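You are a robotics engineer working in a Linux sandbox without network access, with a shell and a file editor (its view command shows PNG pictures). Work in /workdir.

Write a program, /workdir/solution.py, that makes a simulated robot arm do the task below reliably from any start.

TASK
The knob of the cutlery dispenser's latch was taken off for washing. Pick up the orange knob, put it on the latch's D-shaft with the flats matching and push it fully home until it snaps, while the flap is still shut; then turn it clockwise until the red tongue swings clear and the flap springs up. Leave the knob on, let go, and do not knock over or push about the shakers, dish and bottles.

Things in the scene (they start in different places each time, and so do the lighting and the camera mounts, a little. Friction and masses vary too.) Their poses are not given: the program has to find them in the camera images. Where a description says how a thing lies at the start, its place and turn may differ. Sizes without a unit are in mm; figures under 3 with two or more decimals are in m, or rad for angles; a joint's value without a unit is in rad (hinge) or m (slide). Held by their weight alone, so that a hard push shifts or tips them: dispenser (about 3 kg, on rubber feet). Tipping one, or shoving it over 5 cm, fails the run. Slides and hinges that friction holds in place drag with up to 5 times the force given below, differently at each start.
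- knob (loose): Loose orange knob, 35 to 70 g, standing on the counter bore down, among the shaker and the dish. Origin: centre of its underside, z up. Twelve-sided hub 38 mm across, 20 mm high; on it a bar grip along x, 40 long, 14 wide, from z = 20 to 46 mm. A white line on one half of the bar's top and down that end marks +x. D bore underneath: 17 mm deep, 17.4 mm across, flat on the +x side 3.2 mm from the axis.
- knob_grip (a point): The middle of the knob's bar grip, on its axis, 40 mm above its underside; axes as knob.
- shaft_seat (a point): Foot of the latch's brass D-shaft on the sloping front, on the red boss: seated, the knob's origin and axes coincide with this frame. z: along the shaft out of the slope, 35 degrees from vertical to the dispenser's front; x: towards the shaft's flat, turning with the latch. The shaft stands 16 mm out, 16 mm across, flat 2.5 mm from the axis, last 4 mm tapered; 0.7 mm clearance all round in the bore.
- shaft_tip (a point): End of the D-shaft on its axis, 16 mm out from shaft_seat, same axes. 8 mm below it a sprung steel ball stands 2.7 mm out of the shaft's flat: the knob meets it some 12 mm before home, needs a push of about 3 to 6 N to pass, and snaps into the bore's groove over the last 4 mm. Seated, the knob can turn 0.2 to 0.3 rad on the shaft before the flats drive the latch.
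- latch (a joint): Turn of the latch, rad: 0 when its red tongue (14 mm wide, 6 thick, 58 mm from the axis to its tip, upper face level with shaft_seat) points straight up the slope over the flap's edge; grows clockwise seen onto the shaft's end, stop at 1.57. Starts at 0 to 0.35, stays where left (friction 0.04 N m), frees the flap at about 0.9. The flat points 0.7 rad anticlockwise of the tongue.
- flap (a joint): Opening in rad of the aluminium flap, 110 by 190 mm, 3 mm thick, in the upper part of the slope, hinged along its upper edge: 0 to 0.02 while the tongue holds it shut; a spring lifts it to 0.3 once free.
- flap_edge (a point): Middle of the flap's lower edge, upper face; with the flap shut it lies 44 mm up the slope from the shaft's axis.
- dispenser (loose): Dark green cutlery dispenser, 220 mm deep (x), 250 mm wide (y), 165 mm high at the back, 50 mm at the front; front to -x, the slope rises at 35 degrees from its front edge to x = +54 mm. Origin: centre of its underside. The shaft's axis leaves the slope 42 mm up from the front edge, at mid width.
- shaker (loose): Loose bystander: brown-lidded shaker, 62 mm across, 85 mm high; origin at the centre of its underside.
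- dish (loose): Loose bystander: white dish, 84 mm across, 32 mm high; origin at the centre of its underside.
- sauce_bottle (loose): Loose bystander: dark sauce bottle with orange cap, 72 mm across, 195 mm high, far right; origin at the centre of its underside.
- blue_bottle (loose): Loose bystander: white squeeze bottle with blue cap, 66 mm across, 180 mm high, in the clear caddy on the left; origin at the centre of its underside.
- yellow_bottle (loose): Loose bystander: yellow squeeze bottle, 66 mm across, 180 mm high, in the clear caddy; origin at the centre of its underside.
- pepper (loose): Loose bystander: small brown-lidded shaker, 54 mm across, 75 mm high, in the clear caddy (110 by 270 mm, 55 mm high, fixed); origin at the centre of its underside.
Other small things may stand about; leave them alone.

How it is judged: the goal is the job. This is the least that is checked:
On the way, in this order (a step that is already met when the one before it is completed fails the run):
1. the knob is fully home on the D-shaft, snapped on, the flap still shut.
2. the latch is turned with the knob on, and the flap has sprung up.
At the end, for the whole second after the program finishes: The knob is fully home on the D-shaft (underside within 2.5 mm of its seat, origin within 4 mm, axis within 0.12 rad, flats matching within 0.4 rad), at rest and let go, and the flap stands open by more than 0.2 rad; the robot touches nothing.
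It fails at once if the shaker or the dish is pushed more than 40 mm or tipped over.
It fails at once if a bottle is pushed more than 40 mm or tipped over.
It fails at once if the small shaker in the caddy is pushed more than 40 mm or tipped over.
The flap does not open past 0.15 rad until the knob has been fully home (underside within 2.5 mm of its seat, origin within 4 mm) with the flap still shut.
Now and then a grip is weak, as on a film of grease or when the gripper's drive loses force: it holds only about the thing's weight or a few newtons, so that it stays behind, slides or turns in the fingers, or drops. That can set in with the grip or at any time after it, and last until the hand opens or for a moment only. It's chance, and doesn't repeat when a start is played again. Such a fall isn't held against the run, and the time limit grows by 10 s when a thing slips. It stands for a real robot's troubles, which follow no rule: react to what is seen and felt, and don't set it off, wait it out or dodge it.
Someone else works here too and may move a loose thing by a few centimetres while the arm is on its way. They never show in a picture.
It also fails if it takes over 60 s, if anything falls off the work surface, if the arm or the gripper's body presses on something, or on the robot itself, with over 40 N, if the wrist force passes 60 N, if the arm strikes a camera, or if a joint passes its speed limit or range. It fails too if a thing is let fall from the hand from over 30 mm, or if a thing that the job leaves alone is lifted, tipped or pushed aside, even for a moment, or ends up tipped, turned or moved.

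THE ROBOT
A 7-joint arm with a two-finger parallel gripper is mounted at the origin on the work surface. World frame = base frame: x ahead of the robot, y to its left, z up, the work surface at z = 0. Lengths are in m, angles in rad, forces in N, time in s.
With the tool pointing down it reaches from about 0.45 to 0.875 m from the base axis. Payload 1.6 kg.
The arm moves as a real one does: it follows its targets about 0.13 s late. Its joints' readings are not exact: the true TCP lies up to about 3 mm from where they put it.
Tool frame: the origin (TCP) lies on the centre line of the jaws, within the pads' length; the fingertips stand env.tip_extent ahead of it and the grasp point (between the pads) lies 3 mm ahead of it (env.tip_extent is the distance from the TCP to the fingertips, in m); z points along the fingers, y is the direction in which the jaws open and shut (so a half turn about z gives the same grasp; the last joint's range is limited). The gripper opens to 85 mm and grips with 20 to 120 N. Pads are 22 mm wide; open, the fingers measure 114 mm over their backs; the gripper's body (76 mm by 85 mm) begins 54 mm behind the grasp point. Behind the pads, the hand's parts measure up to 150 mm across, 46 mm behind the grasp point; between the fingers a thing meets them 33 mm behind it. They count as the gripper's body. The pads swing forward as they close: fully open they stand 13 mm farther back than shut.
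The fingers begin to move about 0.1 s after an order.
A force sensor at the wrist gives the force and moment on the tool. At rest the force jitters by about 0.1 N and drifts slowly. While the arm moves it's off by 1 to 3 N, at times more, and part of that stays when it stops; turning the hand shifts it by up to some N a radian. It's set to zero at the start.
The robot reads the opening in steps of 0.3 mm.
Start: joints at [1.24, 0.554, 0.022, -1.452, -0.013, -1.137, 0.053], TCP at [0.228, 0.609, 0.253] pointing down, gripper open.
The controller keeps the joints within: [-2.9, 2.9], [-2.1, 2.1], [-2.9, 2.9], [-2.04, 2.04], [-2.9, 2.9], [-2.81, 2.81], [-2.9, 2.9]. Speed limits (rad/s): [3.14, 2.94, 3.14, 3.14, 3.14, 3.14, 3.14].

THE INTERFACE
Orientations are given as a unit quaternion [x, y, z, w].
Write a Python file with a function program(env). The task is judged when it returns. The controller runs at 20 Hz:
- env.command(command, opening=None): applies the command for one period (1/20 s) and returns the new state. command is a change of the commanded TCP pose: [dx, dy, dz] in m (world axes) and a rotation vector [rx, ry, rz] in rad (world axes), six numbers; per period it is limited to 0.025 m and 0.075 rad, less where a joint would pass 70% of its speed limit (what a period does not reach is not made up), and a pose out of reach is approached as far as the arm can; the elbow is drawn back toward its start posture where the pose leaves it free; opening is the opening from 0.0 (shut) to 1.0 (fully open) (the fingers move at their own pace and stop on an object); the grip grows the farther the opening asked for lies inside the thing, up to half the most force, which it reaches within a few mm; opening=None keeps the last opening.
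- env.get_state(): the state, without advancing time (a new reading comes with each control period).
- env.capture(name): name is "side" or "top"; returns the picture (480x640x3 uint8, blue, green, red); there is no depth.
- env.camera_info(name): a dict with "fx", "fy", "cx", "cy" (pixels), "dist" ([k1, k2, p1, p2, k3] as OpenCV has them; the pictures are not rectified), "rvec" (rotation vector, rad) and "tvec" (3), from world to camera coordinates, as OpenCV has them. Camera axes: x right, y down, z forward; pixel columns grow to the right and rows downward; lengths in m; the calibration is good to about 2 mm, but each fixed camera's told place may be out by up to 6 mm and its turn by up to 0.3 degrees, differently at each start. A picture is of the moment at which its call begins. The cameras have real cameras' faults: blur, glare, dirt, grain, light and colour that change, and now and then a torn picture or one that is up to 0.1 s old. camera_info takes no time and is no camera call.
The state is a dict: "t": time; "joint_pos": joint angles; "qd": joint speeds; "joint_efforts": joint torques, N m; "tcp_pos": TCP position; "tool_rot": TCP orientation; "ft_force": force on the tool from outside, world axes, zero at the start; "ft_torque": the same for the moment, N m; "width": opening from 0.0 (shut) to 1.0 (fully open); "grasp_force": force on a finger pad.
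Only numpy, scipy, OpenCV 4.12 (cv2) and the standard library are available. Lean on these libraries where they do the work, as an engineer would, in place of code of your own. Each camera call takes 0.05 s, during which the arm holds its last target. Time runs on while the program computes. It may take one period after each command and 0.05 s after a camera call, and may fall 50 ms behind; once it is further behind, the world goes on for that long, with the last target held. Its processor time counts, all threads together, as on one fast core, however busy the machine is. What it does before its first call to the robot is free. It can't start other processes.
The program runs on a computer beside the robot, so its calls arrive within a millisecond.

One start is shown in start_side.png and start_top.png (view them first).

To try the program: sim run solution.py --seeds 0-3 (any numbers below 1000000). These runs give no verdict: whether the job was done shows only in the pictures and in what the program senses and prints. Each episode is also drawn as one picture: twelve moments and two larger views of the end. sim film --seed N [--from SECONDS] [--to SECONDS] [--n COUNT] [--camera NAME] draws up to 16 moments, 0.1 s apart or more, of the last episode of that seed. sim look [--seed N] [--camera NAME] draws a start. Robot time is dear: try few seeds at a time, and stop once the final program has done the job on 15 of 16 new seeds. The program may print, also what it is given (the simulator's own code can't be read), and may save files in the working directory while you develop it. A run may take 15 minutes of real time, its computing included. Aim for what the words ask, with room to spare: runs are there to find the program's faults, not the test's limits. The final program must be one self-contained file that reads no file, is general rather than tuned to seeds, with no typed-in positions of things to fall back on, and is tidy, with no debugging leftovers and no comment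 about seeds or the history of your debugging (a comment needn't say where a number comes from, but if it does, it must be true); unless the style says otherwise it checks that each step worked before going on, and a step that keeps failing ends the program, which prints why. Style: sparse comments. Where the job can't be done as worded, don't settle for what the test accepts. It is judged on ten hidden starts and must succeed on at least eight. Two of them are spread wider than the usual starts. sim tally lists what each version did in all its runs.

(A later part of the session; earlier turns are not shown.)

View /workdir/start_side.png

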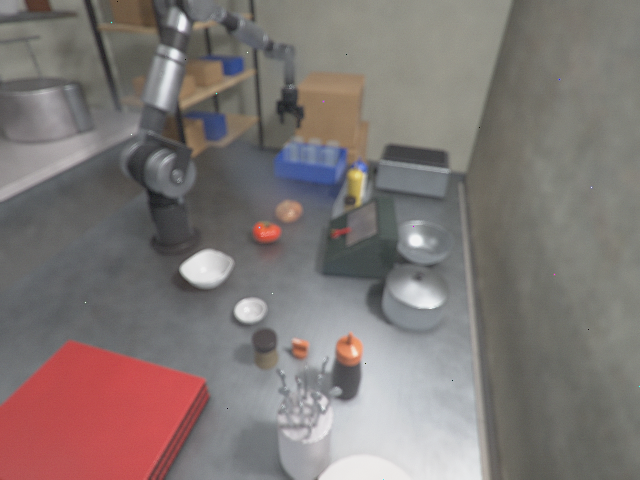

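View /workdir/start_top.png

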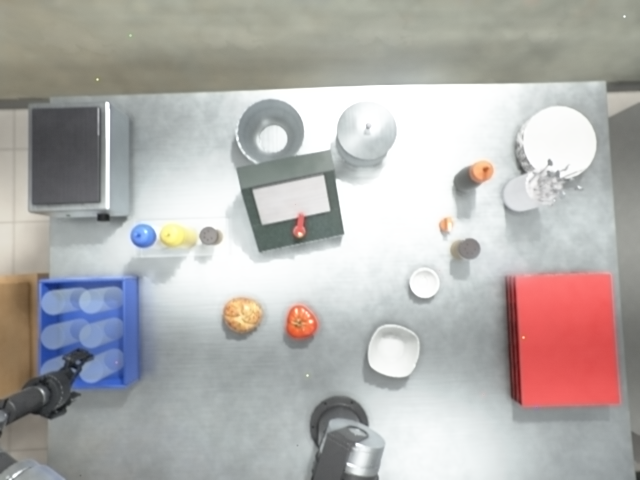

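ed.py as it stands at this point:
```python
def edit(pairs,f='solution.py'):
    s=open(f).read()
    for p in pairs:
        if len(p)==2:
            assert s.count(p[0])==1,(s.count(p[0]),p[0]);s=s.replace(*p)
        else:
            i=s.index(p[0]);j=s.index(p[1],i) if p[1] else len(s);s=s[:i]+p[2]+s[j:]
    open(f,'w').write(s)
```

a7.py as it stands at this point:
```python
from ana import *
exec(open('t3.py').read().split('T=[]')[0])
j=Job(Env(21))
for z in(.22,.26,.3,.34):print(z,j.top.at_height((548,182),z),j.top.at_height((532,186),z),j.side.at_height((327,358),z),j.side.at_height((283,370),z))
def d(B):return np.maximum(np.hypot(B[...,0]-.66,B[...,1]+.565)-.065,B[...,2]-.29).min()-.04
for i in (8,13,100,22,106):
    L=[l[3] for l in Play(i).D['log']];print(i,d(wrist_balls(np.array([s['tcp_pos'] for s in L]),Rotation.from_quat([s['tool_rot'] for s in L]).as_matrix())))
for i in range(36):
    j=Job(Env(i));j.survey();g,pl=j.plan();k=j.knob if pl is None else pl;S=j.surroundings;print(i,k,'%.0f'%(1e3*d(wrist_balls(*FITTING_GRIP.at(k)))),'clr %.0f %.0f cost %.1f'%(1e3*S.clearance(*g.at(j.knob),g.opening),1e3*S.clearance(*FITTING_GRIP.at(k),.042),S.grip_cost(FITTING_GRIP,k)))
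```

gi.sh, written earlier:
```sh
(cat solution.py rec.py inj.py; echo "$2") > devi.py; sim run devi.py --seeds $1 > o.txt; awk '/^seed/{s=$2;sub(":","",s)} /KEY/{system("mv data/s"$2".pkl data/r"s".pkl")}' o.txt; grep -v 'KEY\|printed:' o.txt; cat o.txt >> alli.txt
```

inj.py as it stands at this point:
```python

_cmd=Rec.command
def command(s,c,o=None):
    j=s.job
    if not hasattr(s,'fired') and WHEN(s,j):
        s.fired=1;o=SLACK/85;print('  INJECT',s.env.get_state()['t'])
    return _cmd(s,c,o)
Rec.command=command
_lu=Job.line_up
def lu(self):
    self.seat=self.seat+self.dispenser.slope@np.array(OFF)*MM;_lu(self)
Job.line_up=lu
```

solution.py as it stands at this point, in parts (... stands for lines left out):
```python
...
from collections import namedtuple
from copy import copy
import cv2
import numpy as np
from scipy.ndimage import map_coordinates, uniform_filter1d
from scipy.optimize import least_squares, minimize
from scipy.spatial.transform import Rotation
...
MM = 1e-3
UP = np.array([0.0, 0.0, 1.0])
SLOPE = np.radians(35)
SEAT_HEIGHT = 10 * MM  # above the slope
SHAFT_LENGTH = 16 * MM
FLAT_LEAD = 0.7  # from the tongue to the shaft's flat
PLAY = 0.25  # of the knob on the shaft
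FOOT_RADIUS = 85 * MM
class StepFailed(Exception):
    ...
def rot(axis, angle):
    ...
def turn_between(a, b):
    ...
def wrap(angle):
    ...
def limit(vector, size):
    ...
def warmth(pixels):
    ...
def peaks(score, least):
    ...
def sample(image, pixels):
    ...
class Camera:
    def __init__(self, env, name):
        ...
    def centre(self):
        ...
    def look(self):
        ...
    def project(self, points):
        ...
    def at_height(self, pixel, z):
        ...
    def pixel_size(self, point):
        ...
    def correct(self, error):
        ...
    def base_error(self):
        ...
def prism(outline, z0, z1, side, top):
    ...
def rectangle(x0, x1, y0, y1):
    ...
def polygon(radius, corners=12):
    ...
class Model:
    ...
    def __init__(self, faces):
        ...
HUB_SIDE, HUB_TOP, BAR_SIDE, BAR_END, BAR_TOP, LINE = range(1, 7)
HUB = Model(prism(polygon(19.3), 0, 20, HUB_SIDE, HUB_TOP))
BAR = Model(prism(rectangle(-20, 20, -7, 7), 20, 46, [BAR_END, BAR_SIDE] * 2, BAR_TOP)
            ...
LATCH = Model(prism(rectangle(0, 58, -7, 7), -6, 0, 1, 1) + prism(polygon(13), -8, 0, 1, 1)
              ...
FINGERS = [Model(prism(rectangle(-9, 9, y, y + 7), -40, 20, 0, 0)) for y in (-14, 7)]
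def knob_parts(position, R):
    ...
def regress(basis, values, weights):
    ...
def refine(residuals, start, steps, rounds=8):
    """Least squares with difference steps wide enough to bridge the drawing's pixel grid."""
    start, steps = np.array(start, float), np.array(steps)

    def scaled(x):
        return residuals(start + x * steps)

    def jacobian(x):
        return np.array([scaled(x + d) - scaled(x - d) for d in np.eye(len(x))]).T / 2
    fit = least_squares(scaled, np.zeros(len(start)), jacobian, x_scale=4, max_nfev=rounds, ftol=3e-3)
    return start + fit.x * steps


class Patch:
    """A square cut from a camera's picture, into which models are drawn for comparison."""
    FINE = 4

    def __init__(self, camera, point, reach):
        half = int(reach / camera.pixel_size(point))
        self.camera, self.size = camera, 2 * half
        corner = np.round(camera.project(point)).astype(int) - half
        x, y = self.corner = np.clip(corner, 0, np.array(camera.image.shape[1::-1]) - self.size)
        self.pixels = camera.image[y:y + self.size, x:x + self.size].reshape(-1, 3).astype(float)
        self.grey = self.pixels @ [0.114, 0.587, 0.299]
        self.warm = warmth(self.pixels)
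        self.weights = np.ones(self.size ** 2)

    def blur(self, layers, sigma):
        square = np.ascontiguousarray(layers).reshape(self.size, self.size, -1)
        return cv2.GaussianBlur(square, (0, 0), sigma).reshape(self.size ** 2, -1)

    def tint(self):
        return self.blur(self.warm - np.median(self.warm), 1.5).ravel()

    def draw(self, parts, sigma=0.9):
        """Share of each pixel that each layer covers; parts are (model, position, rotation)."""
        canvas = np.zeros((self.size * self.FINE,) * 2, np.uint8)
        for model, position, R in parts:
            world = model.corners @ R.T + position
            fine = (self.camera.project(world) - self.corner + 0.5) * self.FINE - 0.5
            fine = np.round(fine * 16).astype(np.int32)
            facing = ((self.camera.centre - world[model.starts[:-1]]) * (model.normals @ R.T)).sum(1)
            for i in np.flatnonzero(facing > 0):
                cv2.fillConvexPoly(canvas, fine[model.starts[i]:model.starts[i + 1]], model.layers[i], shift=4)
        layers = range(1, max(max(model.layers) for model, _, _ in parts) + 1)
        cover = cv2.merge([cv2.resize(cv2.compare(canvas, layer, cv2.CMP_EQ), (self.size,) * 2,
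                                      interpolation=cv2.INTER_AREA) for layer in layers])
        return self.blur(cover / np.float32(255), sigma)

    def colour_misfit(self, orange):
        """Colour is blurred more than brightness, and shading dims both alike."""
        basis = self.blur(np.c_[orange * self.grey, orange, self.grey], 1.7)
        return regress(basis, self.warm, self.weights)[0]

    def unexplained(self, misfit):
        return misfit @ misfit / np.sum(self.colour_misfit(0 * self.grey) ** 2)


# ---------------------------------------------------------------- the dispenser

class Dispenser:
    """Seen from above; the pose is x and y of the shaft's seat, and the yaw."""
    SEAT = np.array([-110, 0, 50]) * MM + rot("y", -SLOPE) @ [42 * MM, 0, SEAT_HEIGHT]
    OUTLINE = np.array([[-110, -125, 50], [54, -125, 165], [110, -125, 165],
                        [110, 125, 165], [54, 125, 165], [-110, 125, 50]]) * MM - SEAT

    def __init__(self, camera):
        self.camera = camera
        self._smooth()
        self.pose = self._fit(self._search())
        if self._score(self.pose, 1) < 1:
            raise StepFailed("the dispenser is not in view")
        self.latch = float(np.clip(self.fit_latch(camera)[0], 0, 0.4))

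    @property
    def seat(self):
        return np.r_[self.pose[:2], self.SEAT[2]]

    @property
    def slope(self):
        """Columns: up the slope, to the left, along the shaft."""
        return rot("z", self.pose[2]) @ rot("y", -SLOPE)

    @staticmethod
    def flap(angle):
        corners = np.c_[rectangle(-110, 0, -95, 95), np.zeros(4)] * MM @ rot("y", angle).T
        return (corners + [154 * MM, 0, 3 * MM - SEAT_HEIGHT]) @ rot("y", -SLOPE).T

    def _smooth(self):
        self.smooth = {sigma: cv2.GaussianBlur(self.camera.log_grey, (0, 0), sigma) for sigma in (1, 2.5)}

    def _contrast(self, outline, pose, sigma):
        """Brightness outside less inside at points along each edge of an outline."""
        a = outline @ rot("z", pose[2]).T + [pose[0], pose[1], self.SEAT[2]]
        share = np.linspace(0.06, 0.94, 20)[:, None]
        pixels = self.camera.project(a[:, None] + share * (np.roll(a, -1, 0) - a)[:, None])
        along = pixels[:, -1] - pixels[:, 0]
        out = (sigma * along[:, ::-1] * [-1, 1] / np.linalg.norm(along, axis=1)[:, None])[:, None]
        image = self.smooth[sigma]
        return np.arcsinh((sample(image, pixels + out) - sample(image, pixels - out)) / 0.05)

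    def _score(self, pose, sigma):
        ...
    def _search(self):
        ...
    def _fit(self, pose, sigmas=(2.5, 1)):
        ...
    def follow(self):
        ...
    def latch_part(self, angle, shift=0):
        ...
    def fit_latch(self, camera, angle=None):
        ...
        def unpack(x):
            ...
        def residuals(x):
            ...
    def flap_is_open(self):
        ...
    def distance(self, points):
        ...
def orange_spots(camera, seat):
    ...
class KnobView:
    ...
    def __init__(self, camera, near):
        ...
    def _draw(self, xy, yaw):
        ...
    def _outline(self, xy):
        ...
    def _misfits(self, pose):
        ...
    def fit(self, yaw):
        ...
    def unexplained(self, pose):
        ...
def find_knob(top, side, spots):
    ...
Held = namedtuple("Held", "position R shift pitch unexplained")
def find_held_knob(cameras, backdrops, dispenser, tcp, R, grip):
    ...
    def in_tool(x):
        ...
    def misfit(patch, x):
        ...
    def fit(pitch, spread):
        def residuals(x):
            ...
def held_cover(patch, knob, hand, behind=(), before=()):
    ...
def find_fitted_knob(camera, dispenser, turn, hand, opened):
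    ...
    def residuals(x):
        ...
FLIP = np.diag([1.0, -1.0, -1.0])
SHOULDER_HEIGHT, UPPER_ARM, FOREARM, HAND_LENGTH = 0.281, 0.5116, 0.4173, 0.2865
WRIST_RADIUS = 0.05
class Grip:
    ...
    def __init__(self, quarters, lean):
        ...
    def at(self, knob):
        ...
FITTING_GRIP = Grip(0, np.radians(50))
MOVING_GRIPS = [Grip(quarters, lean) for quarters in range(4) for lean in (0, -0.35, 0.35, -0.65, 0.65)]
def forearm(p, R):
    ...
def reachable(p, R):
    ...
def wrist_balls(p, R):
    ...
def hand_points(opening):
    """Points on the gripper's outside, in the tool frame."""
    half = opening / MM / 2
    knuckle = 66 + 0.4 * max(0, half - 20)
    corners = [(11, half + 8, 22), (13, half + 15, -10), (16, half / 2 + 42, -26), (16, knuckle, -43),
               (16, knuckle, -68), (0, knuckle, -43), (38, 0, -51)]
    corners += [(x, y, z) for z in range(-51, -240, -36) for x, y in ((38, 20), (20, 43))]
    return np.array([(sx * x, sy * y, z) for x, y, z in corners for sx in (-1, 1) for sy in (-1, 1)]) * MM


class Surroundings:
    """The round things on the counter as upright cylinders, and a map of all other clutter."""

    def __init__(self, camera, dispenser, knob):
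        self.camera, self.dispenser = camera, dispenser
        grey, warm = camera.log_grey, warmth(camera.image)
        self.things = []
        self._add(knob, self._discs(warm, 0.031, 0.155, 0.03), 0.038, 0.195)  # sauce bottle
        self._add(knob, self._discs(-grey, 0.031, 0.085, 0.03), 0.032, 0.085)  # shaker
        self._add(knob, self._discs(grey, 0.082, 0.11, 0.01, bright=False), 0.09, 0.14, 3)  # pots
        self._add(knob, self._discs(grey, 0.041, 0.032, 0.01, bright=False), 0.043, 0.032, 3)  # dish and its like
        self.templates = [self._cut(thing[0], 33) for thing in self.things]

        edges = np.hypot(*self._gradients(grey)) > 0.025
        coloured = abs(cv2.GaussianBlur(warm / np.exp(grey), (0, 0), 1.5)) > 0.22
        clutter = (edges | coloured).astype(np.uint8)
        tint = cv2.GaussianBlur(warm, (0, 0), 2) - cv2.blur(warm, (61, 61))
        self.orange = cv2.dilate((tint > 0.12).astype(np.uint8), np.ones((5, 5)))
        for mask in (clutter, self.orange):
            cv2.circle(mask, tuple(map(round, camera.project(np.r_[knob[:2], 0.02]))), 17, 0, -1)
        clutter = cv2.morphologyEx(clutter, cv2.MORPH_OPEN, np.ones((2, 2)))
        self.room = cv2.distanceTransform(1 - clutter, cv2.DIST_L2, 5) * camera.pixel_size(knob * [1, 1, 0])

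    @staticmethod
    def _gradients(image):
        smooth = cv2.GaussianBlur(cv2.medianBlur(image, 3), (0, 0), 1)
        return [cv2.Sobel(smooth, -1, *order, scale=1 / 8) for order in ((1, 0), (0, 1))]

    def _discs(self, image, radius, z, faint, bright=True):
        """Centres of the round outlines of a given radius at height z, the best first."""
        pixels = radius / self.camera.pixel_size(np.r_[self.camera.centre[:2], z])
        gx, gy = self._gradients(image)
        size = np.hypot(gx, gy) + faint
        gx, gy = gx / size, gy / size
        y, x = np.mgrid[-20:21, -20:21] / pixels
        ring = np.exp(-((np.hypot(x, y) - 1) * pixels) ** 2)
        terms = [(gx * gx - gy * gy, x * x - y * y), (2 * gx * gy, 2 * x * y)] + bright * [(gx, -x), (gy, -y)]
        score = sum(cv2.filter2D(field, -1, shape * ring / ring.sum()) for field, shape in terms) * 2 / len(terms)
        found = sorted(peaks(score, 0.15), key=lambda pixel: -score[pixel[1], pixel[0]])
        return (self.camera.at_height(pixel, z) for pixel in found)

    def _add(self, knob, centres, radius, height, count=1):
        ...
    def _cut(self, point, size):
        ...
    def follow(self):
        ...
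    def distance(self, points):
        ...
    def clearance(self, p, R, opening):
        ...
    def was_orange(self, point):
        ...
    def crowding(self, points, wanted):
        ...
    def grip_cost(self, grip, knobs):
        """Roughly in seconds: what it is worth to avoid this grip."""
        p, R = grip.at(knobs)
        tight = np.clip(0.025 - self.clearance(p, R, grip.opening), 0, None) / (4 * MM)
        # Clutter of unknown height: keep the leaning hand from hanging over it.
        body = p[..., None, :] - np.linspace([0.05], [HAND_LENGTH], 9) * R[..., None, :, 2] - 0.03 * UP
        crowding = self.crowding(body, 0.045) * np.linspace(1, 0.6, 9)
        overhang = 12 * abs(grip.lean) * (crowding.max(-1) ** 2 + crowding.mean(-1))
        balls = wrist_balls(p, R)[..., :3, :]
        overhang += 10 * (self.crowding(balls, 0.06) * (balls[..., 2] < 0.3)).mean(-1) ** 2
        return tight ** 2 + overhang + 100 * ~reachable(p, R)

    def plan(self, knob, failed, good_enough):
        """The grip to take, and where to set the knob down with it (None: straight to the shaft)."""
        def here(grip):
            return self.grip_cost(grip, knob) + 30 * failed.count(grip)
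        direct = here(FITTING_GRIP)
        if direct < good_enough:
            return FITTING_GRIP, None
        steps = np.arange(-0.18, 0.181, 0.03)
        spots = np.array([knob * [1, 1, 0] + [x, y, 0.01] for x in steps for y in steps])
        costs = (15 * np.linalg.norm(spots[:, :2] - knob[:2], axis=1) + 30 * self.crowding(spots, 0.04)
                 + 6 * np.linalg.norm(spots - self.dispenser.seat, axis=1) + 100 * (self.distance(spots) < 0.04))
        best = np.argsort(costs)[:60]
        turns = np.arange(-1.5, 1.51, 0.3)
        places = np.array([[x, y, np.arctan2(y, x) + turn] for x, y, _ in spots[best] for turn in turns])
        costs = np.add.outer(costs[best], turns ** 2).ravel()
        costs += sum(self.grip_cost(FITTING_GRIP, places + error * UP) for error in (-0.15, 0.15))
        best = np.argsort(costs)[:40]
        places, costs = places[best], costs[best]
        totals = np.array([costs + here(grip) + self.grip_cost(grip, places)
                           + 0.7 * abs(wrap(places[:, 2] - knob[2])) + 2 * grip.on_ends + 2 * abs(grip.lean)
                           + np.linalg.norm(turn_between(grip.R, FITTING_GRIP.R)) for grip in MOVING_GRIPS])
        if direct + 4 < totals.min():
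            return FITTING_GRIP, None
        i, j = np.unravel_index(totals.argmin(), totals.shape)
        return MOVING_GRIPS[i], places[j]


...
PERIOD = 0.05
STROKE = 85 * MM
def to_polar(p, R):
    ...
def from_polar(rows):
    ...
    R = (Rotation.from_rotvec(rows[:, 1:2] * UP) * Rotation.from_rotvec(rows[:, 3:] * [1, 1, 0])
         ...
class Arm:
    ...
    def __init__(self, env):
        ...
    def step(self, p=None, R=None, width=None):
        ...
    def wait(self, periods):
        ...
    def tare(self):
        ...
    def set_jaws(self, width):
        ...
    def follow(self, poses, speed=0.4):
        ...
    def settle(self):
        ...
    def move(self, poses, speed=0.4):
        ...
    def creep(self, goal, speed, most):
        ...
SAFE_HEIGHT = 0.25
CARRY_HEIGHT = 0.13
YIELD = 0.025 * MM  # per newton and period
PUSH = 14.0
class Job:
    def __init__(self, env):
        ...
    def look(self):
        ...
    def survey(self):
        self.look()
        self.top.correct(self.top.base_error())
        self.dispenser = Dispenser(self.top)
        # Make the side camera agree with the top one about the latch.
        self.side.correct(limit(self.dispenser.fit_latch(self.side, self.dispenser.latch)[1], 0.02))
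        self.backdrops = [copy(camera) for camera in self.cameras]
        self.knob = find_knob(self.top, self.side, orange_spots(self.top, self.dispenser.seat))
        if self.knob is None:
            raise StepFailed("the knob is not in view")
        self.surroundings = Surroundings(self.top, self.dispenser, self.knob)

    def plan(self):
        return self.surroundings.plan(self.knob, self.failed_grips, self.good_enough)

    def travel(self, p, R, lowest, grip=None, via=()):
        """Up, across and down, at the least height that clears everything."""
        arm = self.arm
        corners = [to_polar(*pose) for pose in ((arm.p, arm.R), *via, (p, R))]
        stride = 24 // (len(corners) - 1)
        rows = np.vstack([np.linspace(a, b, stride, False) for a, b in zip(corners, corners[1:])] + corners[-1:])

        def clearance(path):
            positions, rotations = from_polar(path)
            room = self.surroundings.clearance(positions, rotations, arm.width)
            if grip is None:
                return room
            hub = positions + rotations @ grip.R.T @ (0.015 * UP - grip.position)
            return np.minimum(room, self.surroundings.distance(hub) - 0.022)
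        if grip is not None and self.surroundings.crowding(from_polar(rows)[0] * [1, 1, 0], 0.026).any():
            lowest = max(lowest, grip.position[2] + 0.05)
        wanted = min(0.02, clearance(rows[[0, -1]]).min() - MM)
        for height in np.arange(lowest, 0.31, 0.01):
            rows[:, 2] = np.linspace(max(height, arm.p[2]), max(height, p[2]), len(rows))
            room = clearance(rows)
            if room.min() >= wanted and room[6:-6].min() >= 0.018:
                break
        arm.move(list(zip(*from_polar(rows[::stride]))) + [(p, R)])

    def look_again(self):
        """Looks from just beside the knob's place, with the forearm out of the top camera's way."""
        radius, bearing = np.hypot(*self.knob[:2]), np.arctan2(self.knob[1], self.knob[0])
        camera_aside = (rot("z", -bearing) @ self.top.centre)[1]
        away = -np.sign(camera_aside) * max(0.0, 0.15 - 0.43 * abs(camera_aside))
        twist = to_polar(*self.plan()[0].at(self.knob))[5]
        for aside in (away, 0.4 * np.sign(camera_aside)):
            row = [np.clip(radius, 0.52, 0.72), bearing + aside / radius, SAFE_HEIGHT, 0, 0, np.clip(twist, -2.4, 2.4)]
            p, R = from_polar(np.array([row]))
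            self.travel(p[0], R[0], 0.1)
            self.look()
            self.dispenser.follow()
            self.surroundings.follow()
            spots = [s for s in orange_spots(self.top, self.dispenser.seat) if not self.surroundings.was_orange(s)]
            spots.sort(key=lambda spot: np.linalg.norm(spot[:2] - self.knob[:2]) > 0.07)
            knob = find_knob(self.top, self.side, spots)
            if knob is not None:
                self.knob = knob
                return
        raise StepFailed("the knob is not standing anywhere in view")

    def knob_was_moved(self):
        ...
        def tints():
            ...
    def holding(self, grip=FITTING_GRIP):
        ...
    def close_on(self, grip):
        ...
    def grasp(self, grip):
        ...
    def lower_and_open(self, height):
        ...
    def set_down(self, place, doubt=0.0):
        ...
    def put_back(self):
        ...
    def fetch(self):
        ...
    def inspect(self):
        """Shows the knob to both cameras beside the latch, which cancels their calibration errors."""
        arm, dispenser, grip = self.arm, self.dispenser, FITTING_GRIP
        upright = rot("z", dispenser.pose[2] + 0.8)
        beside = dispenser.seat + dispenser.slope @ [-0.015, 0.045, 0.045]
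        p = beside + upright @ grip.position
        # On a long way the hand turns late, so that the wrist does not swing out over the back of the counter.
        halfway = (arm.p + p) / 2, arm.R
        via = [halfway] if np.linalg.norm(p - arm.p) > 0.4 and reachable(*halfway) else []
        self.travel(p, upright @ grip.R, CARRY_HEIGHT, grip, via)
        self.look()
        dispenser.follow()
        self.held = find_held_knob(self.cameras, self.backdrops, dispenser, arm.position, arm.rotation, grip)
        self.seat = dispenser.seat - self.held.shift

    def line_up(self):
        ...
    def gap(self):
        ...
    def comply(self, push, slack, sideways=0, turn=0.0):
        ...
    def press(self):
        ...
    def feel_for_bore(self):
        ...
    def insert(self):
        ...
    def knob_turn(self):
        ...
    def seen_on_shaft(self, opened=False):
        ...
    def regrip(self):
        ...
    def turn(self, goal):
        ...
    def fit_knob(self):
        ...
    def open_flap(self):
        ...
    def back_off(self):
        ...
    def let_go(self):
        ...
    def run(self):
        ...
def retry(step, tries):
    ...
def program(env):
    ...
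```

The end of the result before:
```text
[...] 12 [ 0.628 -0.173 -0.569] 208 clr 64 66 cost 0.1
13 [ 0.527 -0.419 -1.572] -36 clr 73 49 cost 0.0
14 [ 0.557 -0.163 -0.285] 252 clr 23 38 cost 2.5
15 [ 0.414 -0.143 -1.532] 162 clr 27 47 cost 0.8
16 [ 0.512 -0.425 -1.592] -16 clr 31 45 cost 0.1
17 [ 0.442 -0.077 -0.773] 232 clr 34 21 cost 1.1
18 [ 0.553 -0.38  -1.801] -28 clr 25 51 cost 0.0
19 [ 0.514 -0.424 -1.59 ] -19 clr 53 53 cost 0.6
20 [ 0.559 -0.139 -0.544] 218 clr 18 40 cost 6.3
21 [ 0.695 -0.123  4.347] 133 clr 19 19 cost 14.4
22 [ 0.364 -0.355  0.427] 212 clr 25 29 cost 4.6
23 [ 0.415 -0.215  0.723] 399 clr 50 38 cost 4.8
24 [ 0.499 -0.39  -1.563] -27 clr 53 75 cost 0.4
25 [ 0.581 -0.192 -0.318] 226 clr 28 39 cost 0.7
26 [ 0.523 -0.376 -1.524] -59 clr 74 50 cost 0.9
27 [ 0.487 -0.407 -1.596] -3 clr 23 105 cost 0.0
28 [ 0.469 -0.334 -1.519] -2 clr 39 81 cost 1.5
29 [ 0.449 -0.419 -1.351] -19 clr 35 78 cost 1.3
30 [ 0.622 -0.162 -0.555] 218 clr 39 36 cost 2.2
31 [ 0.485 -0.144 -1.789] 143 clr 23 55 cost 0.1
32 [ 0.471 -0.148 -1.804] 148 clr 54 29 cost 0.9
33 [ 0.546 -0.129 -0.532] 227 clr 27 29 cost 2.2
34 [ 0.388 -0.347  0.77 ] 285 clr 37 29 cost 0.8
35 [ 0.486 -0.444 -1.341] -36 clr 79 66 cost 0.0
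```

```bash
cd /workdir; cat > a8.py <<'E'
exec(open('t3.py').read().split('T=[]')[0])
for i in range(36):
    j=Job(Env(i));j.look();G=np.stack(np.meshgrid(np.arange(.3,.95,.01),np.arange(-.85,.1,.01),indexing='ij'),-1);M=[]
    for c in j.cameras:
        g=cv2.GaussianBlur(cv2.medianBlur(c.log_grey,3),(0,0),.8);k=np.ones((9,9));thin=cv2.morphologyEx(g,cv2.MORPH_CLOSE,k)-cv2.morphologyEx(g,cv2.MORPH_OPEN,k)
        m=cv2.GaussianBlur(np.minimum(thin,.2),(0,0),12)
        M.append(sample(m,c.project(np.dstack([G,np.full(G.shape[:2],.22)]))))
    s=M[0]*M[1];a=np.unravel_index(s.argmax(),s.shape);s2=s*(np.linalg.norm(G-G[a],axis=2)>.12);b=np.unravel_index(s2.argmax(),s.shape)
    print(i,G[a],'%.3f %.3f'%(M[0][a],M[1][a]),G[b],'%.3f %.3f'%(M[0][b],M[1][b]))
E
python3 a8.py
```

```text
0 [ 0.66 -0.56] 0.072 0.162 [ 0.83 -0.09] 0.044 0.074
1 [ 0.67 -0.56] 0.064 0.163 [0.55 0.09] 0.039 0.053
2 [ 0.67 -0.56] 0.077 0.156 [ 0.82 -0.1 ] 0.042 0.083
3 [ 0.66 -0.56] 0.104 0.153 [ 0.46 -0.16] 0.048 0.067
4 [ 0.66 -0.56] 0.076 0.099 [ 0.71 -0.45] 0.051 0.066
5 [ 0.66 -0.57] 0.061 0.149 [ 0.84 -0.1 ] 0.042 0.082
6 [ 0.66 -0.56] 0.058 0.097 [ 0.69 -0.44] 0.040 0.086
7 [ 0.67 -0.56] 0.089 0.152 [0.56 0.09] 0.043 0.079
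8 [ 0.67 -0.56] 0.068 0.079 [ 0.73 -0.45] 0.057 0.043
9 [ 0.66 -0.56] 0.067 0.162 [ 0.83 -0.1 ] 0.037 0.066
10 [ 0.67 -0.55] 0.074 0.132 [ 0.35 -0.34] 0.072 0.038
11 [ 0.65 -0.55] 0.047 0.082 [ 0.82 -0.12] 0.029 0.060
12 [ 0.68 -0.55] 0.097 0.072 [0.58 0.03] 0.054 0.056
13 [ 0.67 -0.56] 0.057 0.155 [0.83 0.09] 0.060 0.037
14 [ 0.67 -0.55] 0.093 0.104 [0.57 0.06] 0.053 0.061
15 [ 0.66 -0.55] 0.148 0.090 [ 0.81 -0.09] 0.046 0.047
16 [ 0.66 -0.56] 0.131 0.099 [ 0.8  -0.09] 0.052 0.056
17 [ 0.66 -0.57] 0.057 0.155 [ 0.84 -0.09] 0.049 0.072
18 [ 0.66 -0.56] 0.059 0.054 [0.58 0.  ] 0.040 0.044
19 [ 0.66 -0.55] 0.141 0.100 [0.59 0.03] 0.056 0.069
20 [ 0.67 -0.56] 0.074 0.113 [ 0.56 -0.07] 0.071 0.054
21 [ 0.66 -0.56] 0.079 0.162 [0.55 0.07] 0.063 0.059
22 [ 0.65 -0.55] 0.089 0.123 [0.54 0.05] 0.059 0.052
23 [ 0.66 -0.56] 0.108 0.133 [0.52 0.09] 0.052 0.045
24 [ 0.67 -0.56] 0.073 0.165 [0.7  0.09] 0.064 0.054
25 [ 0.66 -0.54] 0.132 0.110 [0.61 0.09] 0.032 0.075
26 [ 0.66 -0.56] 0.105 0.117 [ 0.45 -0.14] 0.050 0.052
27 [ 0.67 -0.57] 0.074 0.134 [0.56 0.07] 0.062 0.056
28 [ 0.67 -0.54] 0.136 0.080 [ 0.58 -0.14] 0.064 0.047
29 [ 0.66 -0.56] 0.080 0.094 [0.73 0.09] 0.067 0.039
30 [ 0.66 -0.55] 0.151 0.078 [0.61 0.09] 0.028 0.064
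31 [ 0.67 -0.58] 0.061 0.055 [ 0.73 -0.09] 0.053 0.036
32 [ 0.67 -0.56] 0.058 0.172 [ 0.65 -0.44] 0.040 0.087
33 [ 0.66 -0.56] 0.100 0.160 [0.55 0.09] 0.061 0.036
34 [ 0.66 -0.54] 0.158 0.087 [ 0.8  -0.09] 0.049 0.041
35 [ 0.66 -0.56] 0.067 0.099 [ 0.45 -0.17] 0.050 0.041
```

```bash
cd /workdir; python3 - <<'E'
from ed import edit
edit([
("        balls = wrist_balls(p, R)[..., :3","        return tight ** 2",""),
("grip=None, via=()):","grip=None):"),
("        corners = [to_polar(*pose) for pose in ((arm","\n        def clearance(path)","        rows = np.linspace(to_polar(arm.p, arm.R), to_polar(p, R), 25)\n"),
("rows[::stride]","rows[[0, -1]]"),
("        p = beside + upright","        self.look()","        self.travel(beside + upright @ grip.position, upright @ grip.R, CARRY_HEIGHT, grip)\n"),
("    def __init__(self, camera, dispenser, knob):","    def __init__(self, camera, side, dispenser, knob):"),
("Surroundings(self.top, self.dispenser","Surroundings(self.top, self.side, self.dispenser"),
("for thing in self.things]\n\n","for thing in self.things]\n        self.things.append([self._utensils((camera, side), knob), 0.08, 0.29])\n\n"),
("    def _discs(self",'''    @staticmethod
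    def _utensils(cameras, knob):
        """The place above bottle height where both cameras see the most thin structure."""
        steps, kernel = np.arange(-0.55, 0.55, 0.01), np.ones((9, 9))
        places = np.stack(np.meshgrid(knob[0] + steps, knob[1] + steps, 0.22), -1).reshape(-1, 3)
        places = places[(places[:, 0] > 0.3) & (places[:, 1] < knob[1] + 0.15)]
        score = 1
        for camera in cameras:
            grey = cv2.GaussianBlur(cv2.medianBlur(camera.log_grey, 3), (0, 0), 0.8)
            thin = cv2.morphologyEx(grey, cv2.MORPH_CLOSE, kernel) - cv2.morphologyEx(grey, cv2.MORPH_OPEN, kernel)
            score *= sample(cv2.GaussianBlur(np.minimum(thin, 0.2), (0, 0), 12), camera.project(places))
        return places[score.argmax()]

    def _discs(self'''),
("            row = [np.clip(radius","            self.look()",'''            p, R = from_polar(np.array([[np.clip(radius, 0.52, 0.72), bearing + aside / radius, z, 0, 0, twist]
                                        for z in SAFE_HEIGHT + np.linspace(0, 0.09, 4)]))
            lowest = np.minimum(self.surroundings.clearance(p, R, STROKE), 0.02).argmax()
            self.travel(p[lowest], R[lowest], 0.1)
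'''),
("twist = to_polar(*self.plan()[0].at(self.knob))[5]","twist = np.clip(to_polar(*self.plan()[0].at(self.knob))[5], -2.4, 2.4)"),
("np.arange(lowest, 0.31, 0.01)","np.arange(lowest, 0.35, 0.01)"),
("- 0.022)\n        if grip","- 0.022)\n\n        if grip"),
])
E
OMP_NUM_THREADS=1 python3 a7.py | tail -36; sed -n '/^class Job/,$p' solution.py
```

```text
0 [ 0.53  -0.128 -0.236] 290 clr 69 25 cost 4.8
1 [ 0.478 -0.163 -1.828] 135 clr 75 32 cost 0.2
2 [ 0.542 -0.153 -0.276] 259 clr 22 28 cost 7.2
3 [ 0.329 -0.262 -0.973] 115 clr 20 29 cost 3.3
4 [ 0.537 -0.23  -1.904] 63 clr 23 21 cost 1.4
5 [ 0.372 -0.375  0.111] 119 clr 55 40 cost 0.0
6 [ 0.476 -0.384  0.822] 241 clr 18 34 cost 2.6
7 [ 0.609 -0.226 -0.355] 201 clr 56 40 cost 0.0
8 [ 0.391 -0.396  0.408] 160 clr 29 36 cost 0.0
9 [ 0.414 -0.131 -1.506] 171 clr 29 33 cost 0.0
10 [ 0.492 -0.493 -1.687] 63 clr 16 39 cost 6.3
11 [ 0.476 -0.149 -1.803] 144 clr 42 53 cost 0.0
12 [ 0.628 -0.173 -0.569] 208 clr 64 66 cost 0.1
13 [ 0.497 -0.449 -1.935] 75 clr 68 52 cost 7.7
14 [ 0.557 -0.163 -0.285] 252 clr 23 38 cost 0.0
15 [ 0.384 -0.143 -1.556] 178 clr 27 59 cost 0.0
16 [ 0.362 -0.365  0.411] 199 clr 31 29 cost 0.4
17 [ 0.592 -0.167 -1.775] 95 clr 52 29 cost 6.9
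18 [ 0.373 -0.29  -0.96 ] 68 clr 21 49 cost 0.0
19 [ 0.394 -0.334  0.196] 173 clr 19 47 cost 0.0
20 [ 0.559 -0.139 -0.544] 218 clr 18 40 cost 2.9
21 [ 0.695 -0.123  4.347] 133 clr 19 19 cost 7.3
22 [ 0.364 -0.355  0.427] 212 clr 25 29 cost 4.4
23 [ 0.385 -0.125 -1.513] 190 clr 32 69 cost 0.0
24 [ 0.379 -0.42   0.364] 130 clr 53 47 cost 0.0
25 [ 0.581 -0.192 -0.318] 226 clr 28 39 cost 0.0
26 [ 0.373 -0.346  0.451] 222 clr 74 45 cost 0.0
27 [ 0.547 -0.437 -2.174] 65 clr 23 26 cost 6.3
28 [ 0.379 -0.424  0.658] 192 clr 39 56 cost 4.9
29 [ 0.569 -0.419  3.988] 59 clr 14 14 cost 18.2
30 [ 0.562 -0.162 -0.281] 255 clr 39 35 cost 1.9
31 [ 0.485 -0.144 -1.789] 143 clr 23 55 cost 0.0
32 [ 0.441 -0.148 -1.523] 146 clr 54 43 cost 0.0
33 [ 0.546 -0.129 -0.532] 227 clr 27 29 cost 0.1
34 [ 0.388 -0.347  0.77 ] 285 clr 37 29 cost 0.0
35 [ 0.396 -0.414  0.692] 202 clr 53 57 cost 0.0
class Job:
    def __init__(self, env):
        self.top, self.side = self.cameras = Camera(env, "top"), Camera(env, "side")
        self.arm = Arm(env)
        self.dispenser = self.knob = self.surroundings = self.backdrops = self.held = self.seat = None
        self.grip = self.touch_gap = None
        self.bottomed = self.missed = False
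        self.failed_grips, self.good_enough = [], 3

    def look(self):
        for camera in self.cameras:
            camera.look()

    def survey(self):
        self.look()
        self.top.correct(self.top.base_error())
        self.dispenser = Dispenser(self.top)
        # Make the side camera agree with the top one about the latch.
        self.side.correct(limit(self.dispenser.fit_latch(self.side, self.dispenser.latch)[1], 0.02))
        self.backdrops = [copy(camera) for camera in self.cameras]
        self.knob = find_knob(self.top, self.side, orange_spots(self.top, self.dispenser.seat))
        if self.knob is None:
            raise StepFailed("the knob is not in view")
        self.surroundings = Surroundings(self.top, self.side, self.dispenser, self.knob)

    def plan(self):
        return self.surroundings.plan(self.knob, self.failed_grips, self.good_enough)

    def travel(self, p, R, lowest, grip=None):
        """Up, across and down, at the least height that clears everything."""
        arm = self.arm
        rows = np.linspace(to_polar(arm.p, arm.R), to_polar(p, R), 25)

        def clearance(path):
            positions, rotations = from_polar(path)
            room = self.surroundings.clearance(positions, rotations, arm.width)
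            if grip is None:
                return room
            hub = positions + rotations @ grip.R.T @ (0.015 * UP - grip.position)
            return np.minimum(room, self.surroundings.distance(hub) - 0.022)

        if grip is not None and self.surroundings.crowding(from_polar(rows)[0] * [1, 1, 0], 0.026).any():
            lowest = max(lowest, grip.position[2] + 0.05)
        wanted = min(0.02, clearance(rows[[0, -1]]).min() - MM)
        for height in np.arange(lowest, 0.35, 0.01):
            rows[:, 2] = np.linspace(max(height, arm.p[2]), max(height, p[2]), len(rows))
            room = clearance(rows)
            if room.min() >= wanted and room[6:-6].min() >= 0.018:
                break
        arm.move(list(zip(*from_polar(rows[[0, -1]]))) + [(p, R)])

    def look_again(self):
        """Looks from just beside the knob's place, with the forearm out of the top camera's way."""
        radius, bearing = np.hypot(*self.knob[:2]), np.arctan2(self.knob[1], self.knob[0])
        camera_aside = (rot("z", -bearing) @ self.top.centre)[1]
        away = -np.sign(camera_aside) * max(0.0, 0.15 - 0.43 * abs(camera_aside))
        twist = np.clip(to_polar(*self.plan()[0].at(self.knob))[5], -2.4, 2.4)
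        for aside in (away, 0.4 * np.sign(camera_aside)):
            p, R = from_polar(np.array([[np.clip(radius, 0.52, 0.72), bearing + aside / radius, z, 0, 0, twist]
                                        for z in SAFE_HEIGHT + np.linspace(0, 0.09, 4)]))
            lowest = np.minimum(self.surroundings.clearance(p, R, STROKE), 0.02).argmax()
            self.travel(p[lowest], R[lowest], 0.1)
            self.look()
            self.dispenser.follow()
            self.surroundings.follow()
            spots = [s for s in orange_spots(self.top, self.dispenser.seat) if not self.surroundings.was_orange(s)]
            spots.sort(key=lambda spot: np.linalg.norm(spot[:2] - self.knob[:2]) > 0.07)
            knob = find_knob(self.top, self.side, spots)
            if knob is not None:
                self.knob = knob
                return
        raise StepFailed("the knob is not standing anywhere in view")

    def knob_was_moved(self):
        """Whether orange has left the knob's place since the last look and turned up beside it."""
        def tints():
            return [Patch(camera, np.r_[self.knob[:2], 0.023], 0.055).tint() for camera in self.cameras]
        earlier = tints()
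        self.look()
        for before, after in zip(earlier, tints()):
            level = 0.35 * max(before.max(), 0.2)
            if min((after - before)[before < level].max(), (before - after).max()) > level:
                return True
        return False

    def holding(self, grip=FITTING_GRIP):
        return abs(self.arm.width - grip.width) < 3.5 * MM and self.arm.gripping

    def close_on(self, grip):
        self.arm.set_jaws(0)
        if self.arm.width > 8 * MM and not self.holding(grip):
            self.arm.set_jaws(self.arm.width + 16 * MM)
            self.arm.set_jaws(0)
        return self.holding(grip)

    def grasp(self, grip):
        arm = self.arm
        again, self.missed = self.missed, True
        opening = grip.opening + 10 * MM * again
        p, R = grip.at(self.knob)
        above = p + 30 * MM * UP
        arm.step(width=opening)
        self.travel(above, R, CARRY_HEIGHT)
        if not again and self.knob_was_moved():
            raise StepFailed("the knob was moved")
        arm.tare()
        arm.creep(p, 0.025, 6)
        if arm.p[2] < p[2] + 5 * MM:
            if self.close_on(grip):
                self.grip, self.held, self.missed, self.failed_grips = grip, None, False, []
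                return
            arm.set_jaws(opening)
        self.failed_grips.append(grip)
        arm.move([(above, R)], 0.15)
        raise StepFailed("the fingers missed the knob's bar")

    def lower_and_open(self, height):
        arm = self.arm
        arm.tare()
        arm.creep(np.r_[arm.p[:2], height], 0.018, 3)
        arm.set_jaws(self.grip.width + 20 * MM)
        self.grip = None

    def set_down(self, place, doubt=0.0):
        p, R = self.grip.at(place)
        self.travel(p + (6 * MM + doubt) * UP, R, p[2] + 8 * MM + doubt, self.grip)
        self.lower_and_open(p[2] - min(doubt, 3 * MM))
        self.knob = place

    def put_back(self):
        """Stands the knob on the counter again, allowing for how it has slipped."""
        arm = self.arm
        arm.carrying = False
        if self.held is not None and self.gap < 30 * MM:
            self.back_off()
            self.inspect()
        if arm.width < 8 * MM:
            self.grip = None
        elif self.held is not None:
            self.grip = copy(self.grip)
            self.grip.R, self.grip.position = self.held.R.T, -self.held.R.T @ self.held.position
            self.set_down(self.knob, doubt=10 * MM)
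        elif arm.p[2] < self.grip.position[2] + 30 * MM:
            self.lower_and_open(self.grip.position[2])
        else:
            self.set_down(self.knob, doubt=18 * MM)

    def fetch(self):
        """Ends with the knob in the fitting grip."""
        for _ in range(3):
            self.look_again()
            grip, place = self.plan()
            self.grasp(grip)
            if place is None:
                return
            self.set_down(place)
            self.good_enough = 4 + self.surroundings.grip_cost(FITTING_GRIP, place)
        raise StepFailed("there is no room to grip the knob")

    def inspect(self):
        """Shows the knob to both cameras beside the latch, which cancels their calibration errors."""
        arm, dispenser, grip = self.arm, self.dispenser, FITTING_GRIP
        upright = rot("z", dispenser.pose[2] + 0.8)
        beside = dispenser.seat + dispenser.slope @ [-0.015, 0.045, 0.045]
        self.travel(beside + upright @ grip.position, upright @ grip.R, CARRY_HEIGHT, grip)
        self.look()
        dispenser.follow()
        self.held = find_held_knob(self.cameras, self.backdrops, dispenser, arm.position, arm.rotation, grip)
        self.seat = dispenser.seat - self.held.shift

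    def line_up(self):
        arm, grip = self.arm, FITTING_GRIP
        slide = grip.R @ self.held.position + grip.position
        if not self.holding() or abs(self.held.pitch) > 0.1 or abs(slide[0]) > 16 * MM or slide[2] < -12 * MM:
            raise StepFailed("the knob has slipped in the fingers")
        aligned = self.dispenser.slope @ rot("z", FLAT_LEAD - self.dispenser.latch)
        R = aligned @ grip.R
        p = self.seat + (SHAFT_LENGTH + 7 * MM) * aligned[:, 2] - R @ self.held.position
        arm.move([(p + 12 * MM * aligned[:, 2], R), (p, R)], 0.08)
        self.touch_gap = -np.inf
        arm.wait(3)
        arm.tare()

    @property
    def gap(self):
        """Height of the knob's underside above the seat."""
        return (self.arm.position + self.arm.rotation @ self.held.position - self.seat) @ self.dispenser.slope[:, 2]

    def comply(self, push, slack, sideways=0, turn=0.0):
        """One period of pushing along the shaft while giving way to side forces above the slack."""
        arm, axis = self.arm, self.dispenser.slope[:, 2]
        axial = arm.force @ axis
        side = arm.force - axial * axis
        change = limit(YIELD * (side - limit(side, slack) + (axial - push) * axis), 0.6 * MM)
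        R = Rotation.from_rotvec(-turn * axis).as_matrix() @ arm.R
        arm.step(arm.p + change + sideways + (arm.R - R) @ self.held.position, R)
        return arm.force @ axis

    def press(self):
        """Pushes until the knob stops; True if it has come as far as the seat."""
        gaps, forces = [], []
        self.bottomed = False
        while not self.bottomed and len(gaps) < 170 and self.gap > -11 * MM:
            forces.append(self.comply(PUSH, 1))
            gaps.append(self.gap)
            if forces[-1] > 2:
                self.touch_gap = max(self.touch_gap, self.gap)
            self.bottomed = len(gaps) > 6 and min(forces[-5:]) > 0.75 * PUSH and gaps[-6] - gaps[-1] < 0.15 * MM
        return self.gap < (9 if self.touch_gap - self.gap > 7 * MM else 4) * MM

    def feel_for_bore(self):
        """Slides the knob over the shaft's end in a spiral until it sinks."""
        plane = self.dispenser.slope[:, :2]
        level, angle, offset, axial = self.gap, 0.0, np.zeros(2), 0.0
        for _ in range(220):
            previous = offset
            if 2.5 < axial < 10:
                angle += 0.6 * MM / max(np.linalg.norm(offset), MM)
                offset = 3 * MM * angle / (2 * np.pi) * np.array([np.cos(angle), np.sin(angle)])
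            axial = self.comply(6, 5, plane @ (offset - previous))
            if self.gap < level - 1.5 * MM:
                return
            if np.linalg.norm(offset) > 8 * MM:
                break
        raise StepFailed("the bore did not find the shaft")

    def insert(self):
        for _ in range(3):
            if self.press():
                return
            self.feel_for_bore()
        raise StepFailed("the knob jams on the shaft")

    @property
    def knob_turn(self):
        """The knob's turn, counted like the latch's."""
        x, y, _ = self.dispenser.slope.T @ self.arm.R @ FITTING_GRIP.R[0]
        return FLAT_LEAD - np.arctan2(y, x)

    def seen_on_shaft(self, opened=False):
        self.side.look()
        hand = self.arm.position + self.held.shift, self.arm.rotation
        offset, pitch = find_fitted_knob(self.side, self.dispenser, self.knob_turn, hand, opened)
        return np.linalg.norm(offset) < (13 if opened else 10) * MM and abs(pitch) < 0.4

    def regrip(self):
        """Takes a fresh hold of the knob on the shaft."""
        arm, grip = self.arm, FITTING_GRIP
        arm.set_jaws(grip.opening)
        self.held = self.held._replace(position=-grip.R.T @ grip.position, R=grip.R.T)
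        arm.tare()
        arm.creep(self.seat + MM * self.dispenser.slope[:, 2] - arm.R @ self.held.position, 0.02, 20)
        arm.wait(3)
        arm.tare()
        arm.step(width=0)
        for _ in range(12):
            self.comply(2, 1)
        if not self.holding():
            raise StepFailed("the fingers missed the knob on the shaft")

    def turn(self, goal):
        angle = goal - self.knob_turn
        count = int(abs(angle) / 0.5 / PERIOD) + 1
        for step in np.convolve(np.full(count, angle / count), np.ones(6) / 6):
            self.comply(6, 1, turn=step)
            if not self.holding() or np.linalg.norm(self.arm.force) > 30:
                break
        for _ in range(4):
            self.comply(6, 1)

    def fit_knob(self):
        if self.grip is not None:
            self.put_back()
        self.fetch()
        self.inspect()
        self.line_up()
        self.insert()
        if not self.seen_on_shaft():
            raise StepFailed("the knob went in askew or beside the shaft")

    def open_flap(self):
        for attempt, goal in enumerate((1.4, 1.6, 1.6)):
            if attempt or not (self.bottomed and self.holding()):
                self.regrip()
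                self.press()
                if not self.bottomed:
                    continue
            self.turn(goal)
            self.top.look()
            if self.dispenser.flap_is_open():
                return
        raise StepFailed("the flap stays shut")

    def back_off(self):
        self.arm.move([(self.arm.p + 0.05 * self.dispenser.slope[:, 2], self.arm.R)], 0.1)

    def let_go(self):
        for _ in range(8):
            self.comply(4, 1)
        self.arm.set_jaws(FITTING_GRIP.opening)
        self.back_off()

    def run(self):
        retry(self.survey, 3)
        retry(self.fit_knob, 5)
        try:
            self.open_flap()
        finally:
            self.let_go()
        if not self.seen_on_shaft(opened=True):
            raise StepFailed("the knob does not look seated after letting go")


def retry(step, tries):
    for _ in range(tries - 1):
        try:
            return step()
        except StepFailed as failure:
            print(f"Trying again: {failure}")
    return step()


def program(env):
    try:
        Job(env).run()
        print("Done: the knob is on the shaft and the flap is open")
    except StepFailed as failure:
        print(f"Stopped: {failure}")
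```

```bash
cd /workdir; python3 - <<'E'
from ed import edit
edit([
("np.arange(-0.18, 0.181, 0.03)","np.arange(-0.24, 0.241, 0.03)"),("np.argsort(costs)[:60]","np.argsort(costs)[:120]"),
("R, p[2] + 8 * MM + doubt, self.grip)","R, CARRY_HEIGHT if doubt else p[2] + 8 * MM, self.grip)"),
('    def insert','    @property\n    def knob_turn','''    def wiggle(self):
        """Pushes harder while turning a little to and fro, until the knob gives."""
        level = self.gap
        for step in np.diff(0.2 * np.sin(np.linspace(0, 2 * np.pi, 48))):
            self.comply(1.3 * PUSH, 1, turn=step)
            if self.gap < level - 2.5 * MM:
                return

    def insert(self):
        for _ in range(4):
            if self.press():
                return
            if self.touch_gap - self.gap > 1.5 * MM:
                self.wiggle()
            else:
                self.feel_for_bore()
        raise StepFailed("the knob jams on the shaft")

'''),
("The round things on the counter as upright cylinders,","Things on the counter as upright cylinders (centre, radius, height),"),
])
edit([("    self.seat=self.seat+self.dispenser.slope@np.array(OFF)*MM;_lu(self)","    self.seat=self.seat+self.dispenser.slope@np.array(OFF[:3])*MM;self.dispenser.latch+=OFF[3];_lu(self);self.dispenser.latch-=OFF[3];OFF[:]=[0]*4")],'inj.py')
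E
sh gi.sh 107 "OFF=[0,0,0,-.4];SLACK=0;WHEN=lambda s,j:False"
sh gi.sh 12 "OFF=[13,0,0,0];SLACK=0;WHEN=lambda s,j:False"
```

```text
seed 107: ran (33.11 s, 1.81 s of it while the program computed)
  peaks (forces smoothed over 0.04 s; joint_speed as a share of its limit): {'wrist_N': 14.03, 'joint_speed': 0.33}
    1.0 survey [0.543 0.067 0.136] 0.18 [ 0.687 -0.186  0.761]
    4.8 look_again [ 0.688 -0.186  0.784]
    8.2 grasp lean 0.00 w 12.8 g 62
    10.8 set_down [ 0.628 -0.186 -0.588]
    12.3 look_again [ 0.628 -0.184 -0.581]
    16.2 grasp lean 0.87 w 12.8 g 60
    19.4 inspect inhand [-1.719  0.    -0.127] 0.00 shift [ 0.96   4.013 -2.936] un [0.053 0.121]
    25.9 press at [ 0.845  2.591 -2.137] F [-0.503  1.607 12.71 ] g 61 True
       fitted [ 3.139  1.047 -1.195] 0.02
    29.7 turn at [-2.55   1.596 -2.022] F [-4.104  1.985  2.151] g 59
       fitted [ 3.529 -1.455 -7.082] -0.12
    Done: the knob is on the shaft and the flap is open
seed 107 drawn, picture: /workdir/pics/film_62_107.png
1 run
seed 12: ran (73.22 s, 3.17 s of it while the program computed)
  peaks (forces smoothed over 0.04 s; joint_speed as a share of its limit): {'wrist_N': 13.17, 'joint_speed': 0.36}
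    1.1 survey [ 0.509  0.138 -0.197] 0.13 [ 0.688 -0.203  2.449]
    5.1 look_again [ 0.688 -0.203  2.471]
    8.6 grasp lean 0.00 w 38.5 g 62
    12.6 set_down [ 0.628 -0.173 -0.569]
    15.4 look_again [ 0.626 -0.173 -0.551]
    19.7 grasp lean 0.87 w 12.8 g 60
    21.2 inspect !! StepFailed('the grip gave way')
    Trying again: the grip gave way
    24.4 set_down [ 0.626 -0.173 -0.551]
    24.4 put_back 
    26.7 look_again [ 0.625 -0.171  5.663]
    30.5 grasp lean 0.87 w 12.8 g 60
    33.8 inspect inhand [ 0.393  0.    -0.145] 0.00 shift [-1.414 -1.24  -1.198] un [0.045 0.103]
    36.9 press at [ 0.295  0.411 15.459] F [ 2.327  0.963 12.799] g 61 False
    44.4 feel_for_bore !! StepFailed('the bore did not find the shaft')at [-6.382 -4.808 15.415] F [-1.495  0.893  8.388] g 60
    Trying again: the bore did not find the shaft
    47.1 inspect inhand [-0.386  0.    -0.078] 0.00 shift [-0.327  0.222 -0.746] un [0.046 0.104]
    51.3 set_down [ 0.625 -0.171  5.663]
    51.3 put_back 
    53.6 look_again [ 0.625 -0.171 -0.62 ]
    57.4 grasp lean 0.87 w 12.8 g 60
    60.7 inspect inhand [0.76  0.    0.112] 0.00 shift [-1.613 -1.245 -1.127] un [0.045 0.1  ]
    66.6 press at [ 2.243  0.347 -1.49 ] F [ 1.922  1.352 13.291] g 64 True
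       fitted [ 1.99   1.396 -0.671] -0.01
    69.8 turn at [ 0.003 -2.261 -1.334] F [-2.057 -2.546  6.314] g 63
       fitted [-1.072 -1.922 -2.81 ] -0.02
    Done: the knob is on the shaft and the flap is open
seed 12 drawn, picture: /workdir/pics/film_63_12.png
1 run
```

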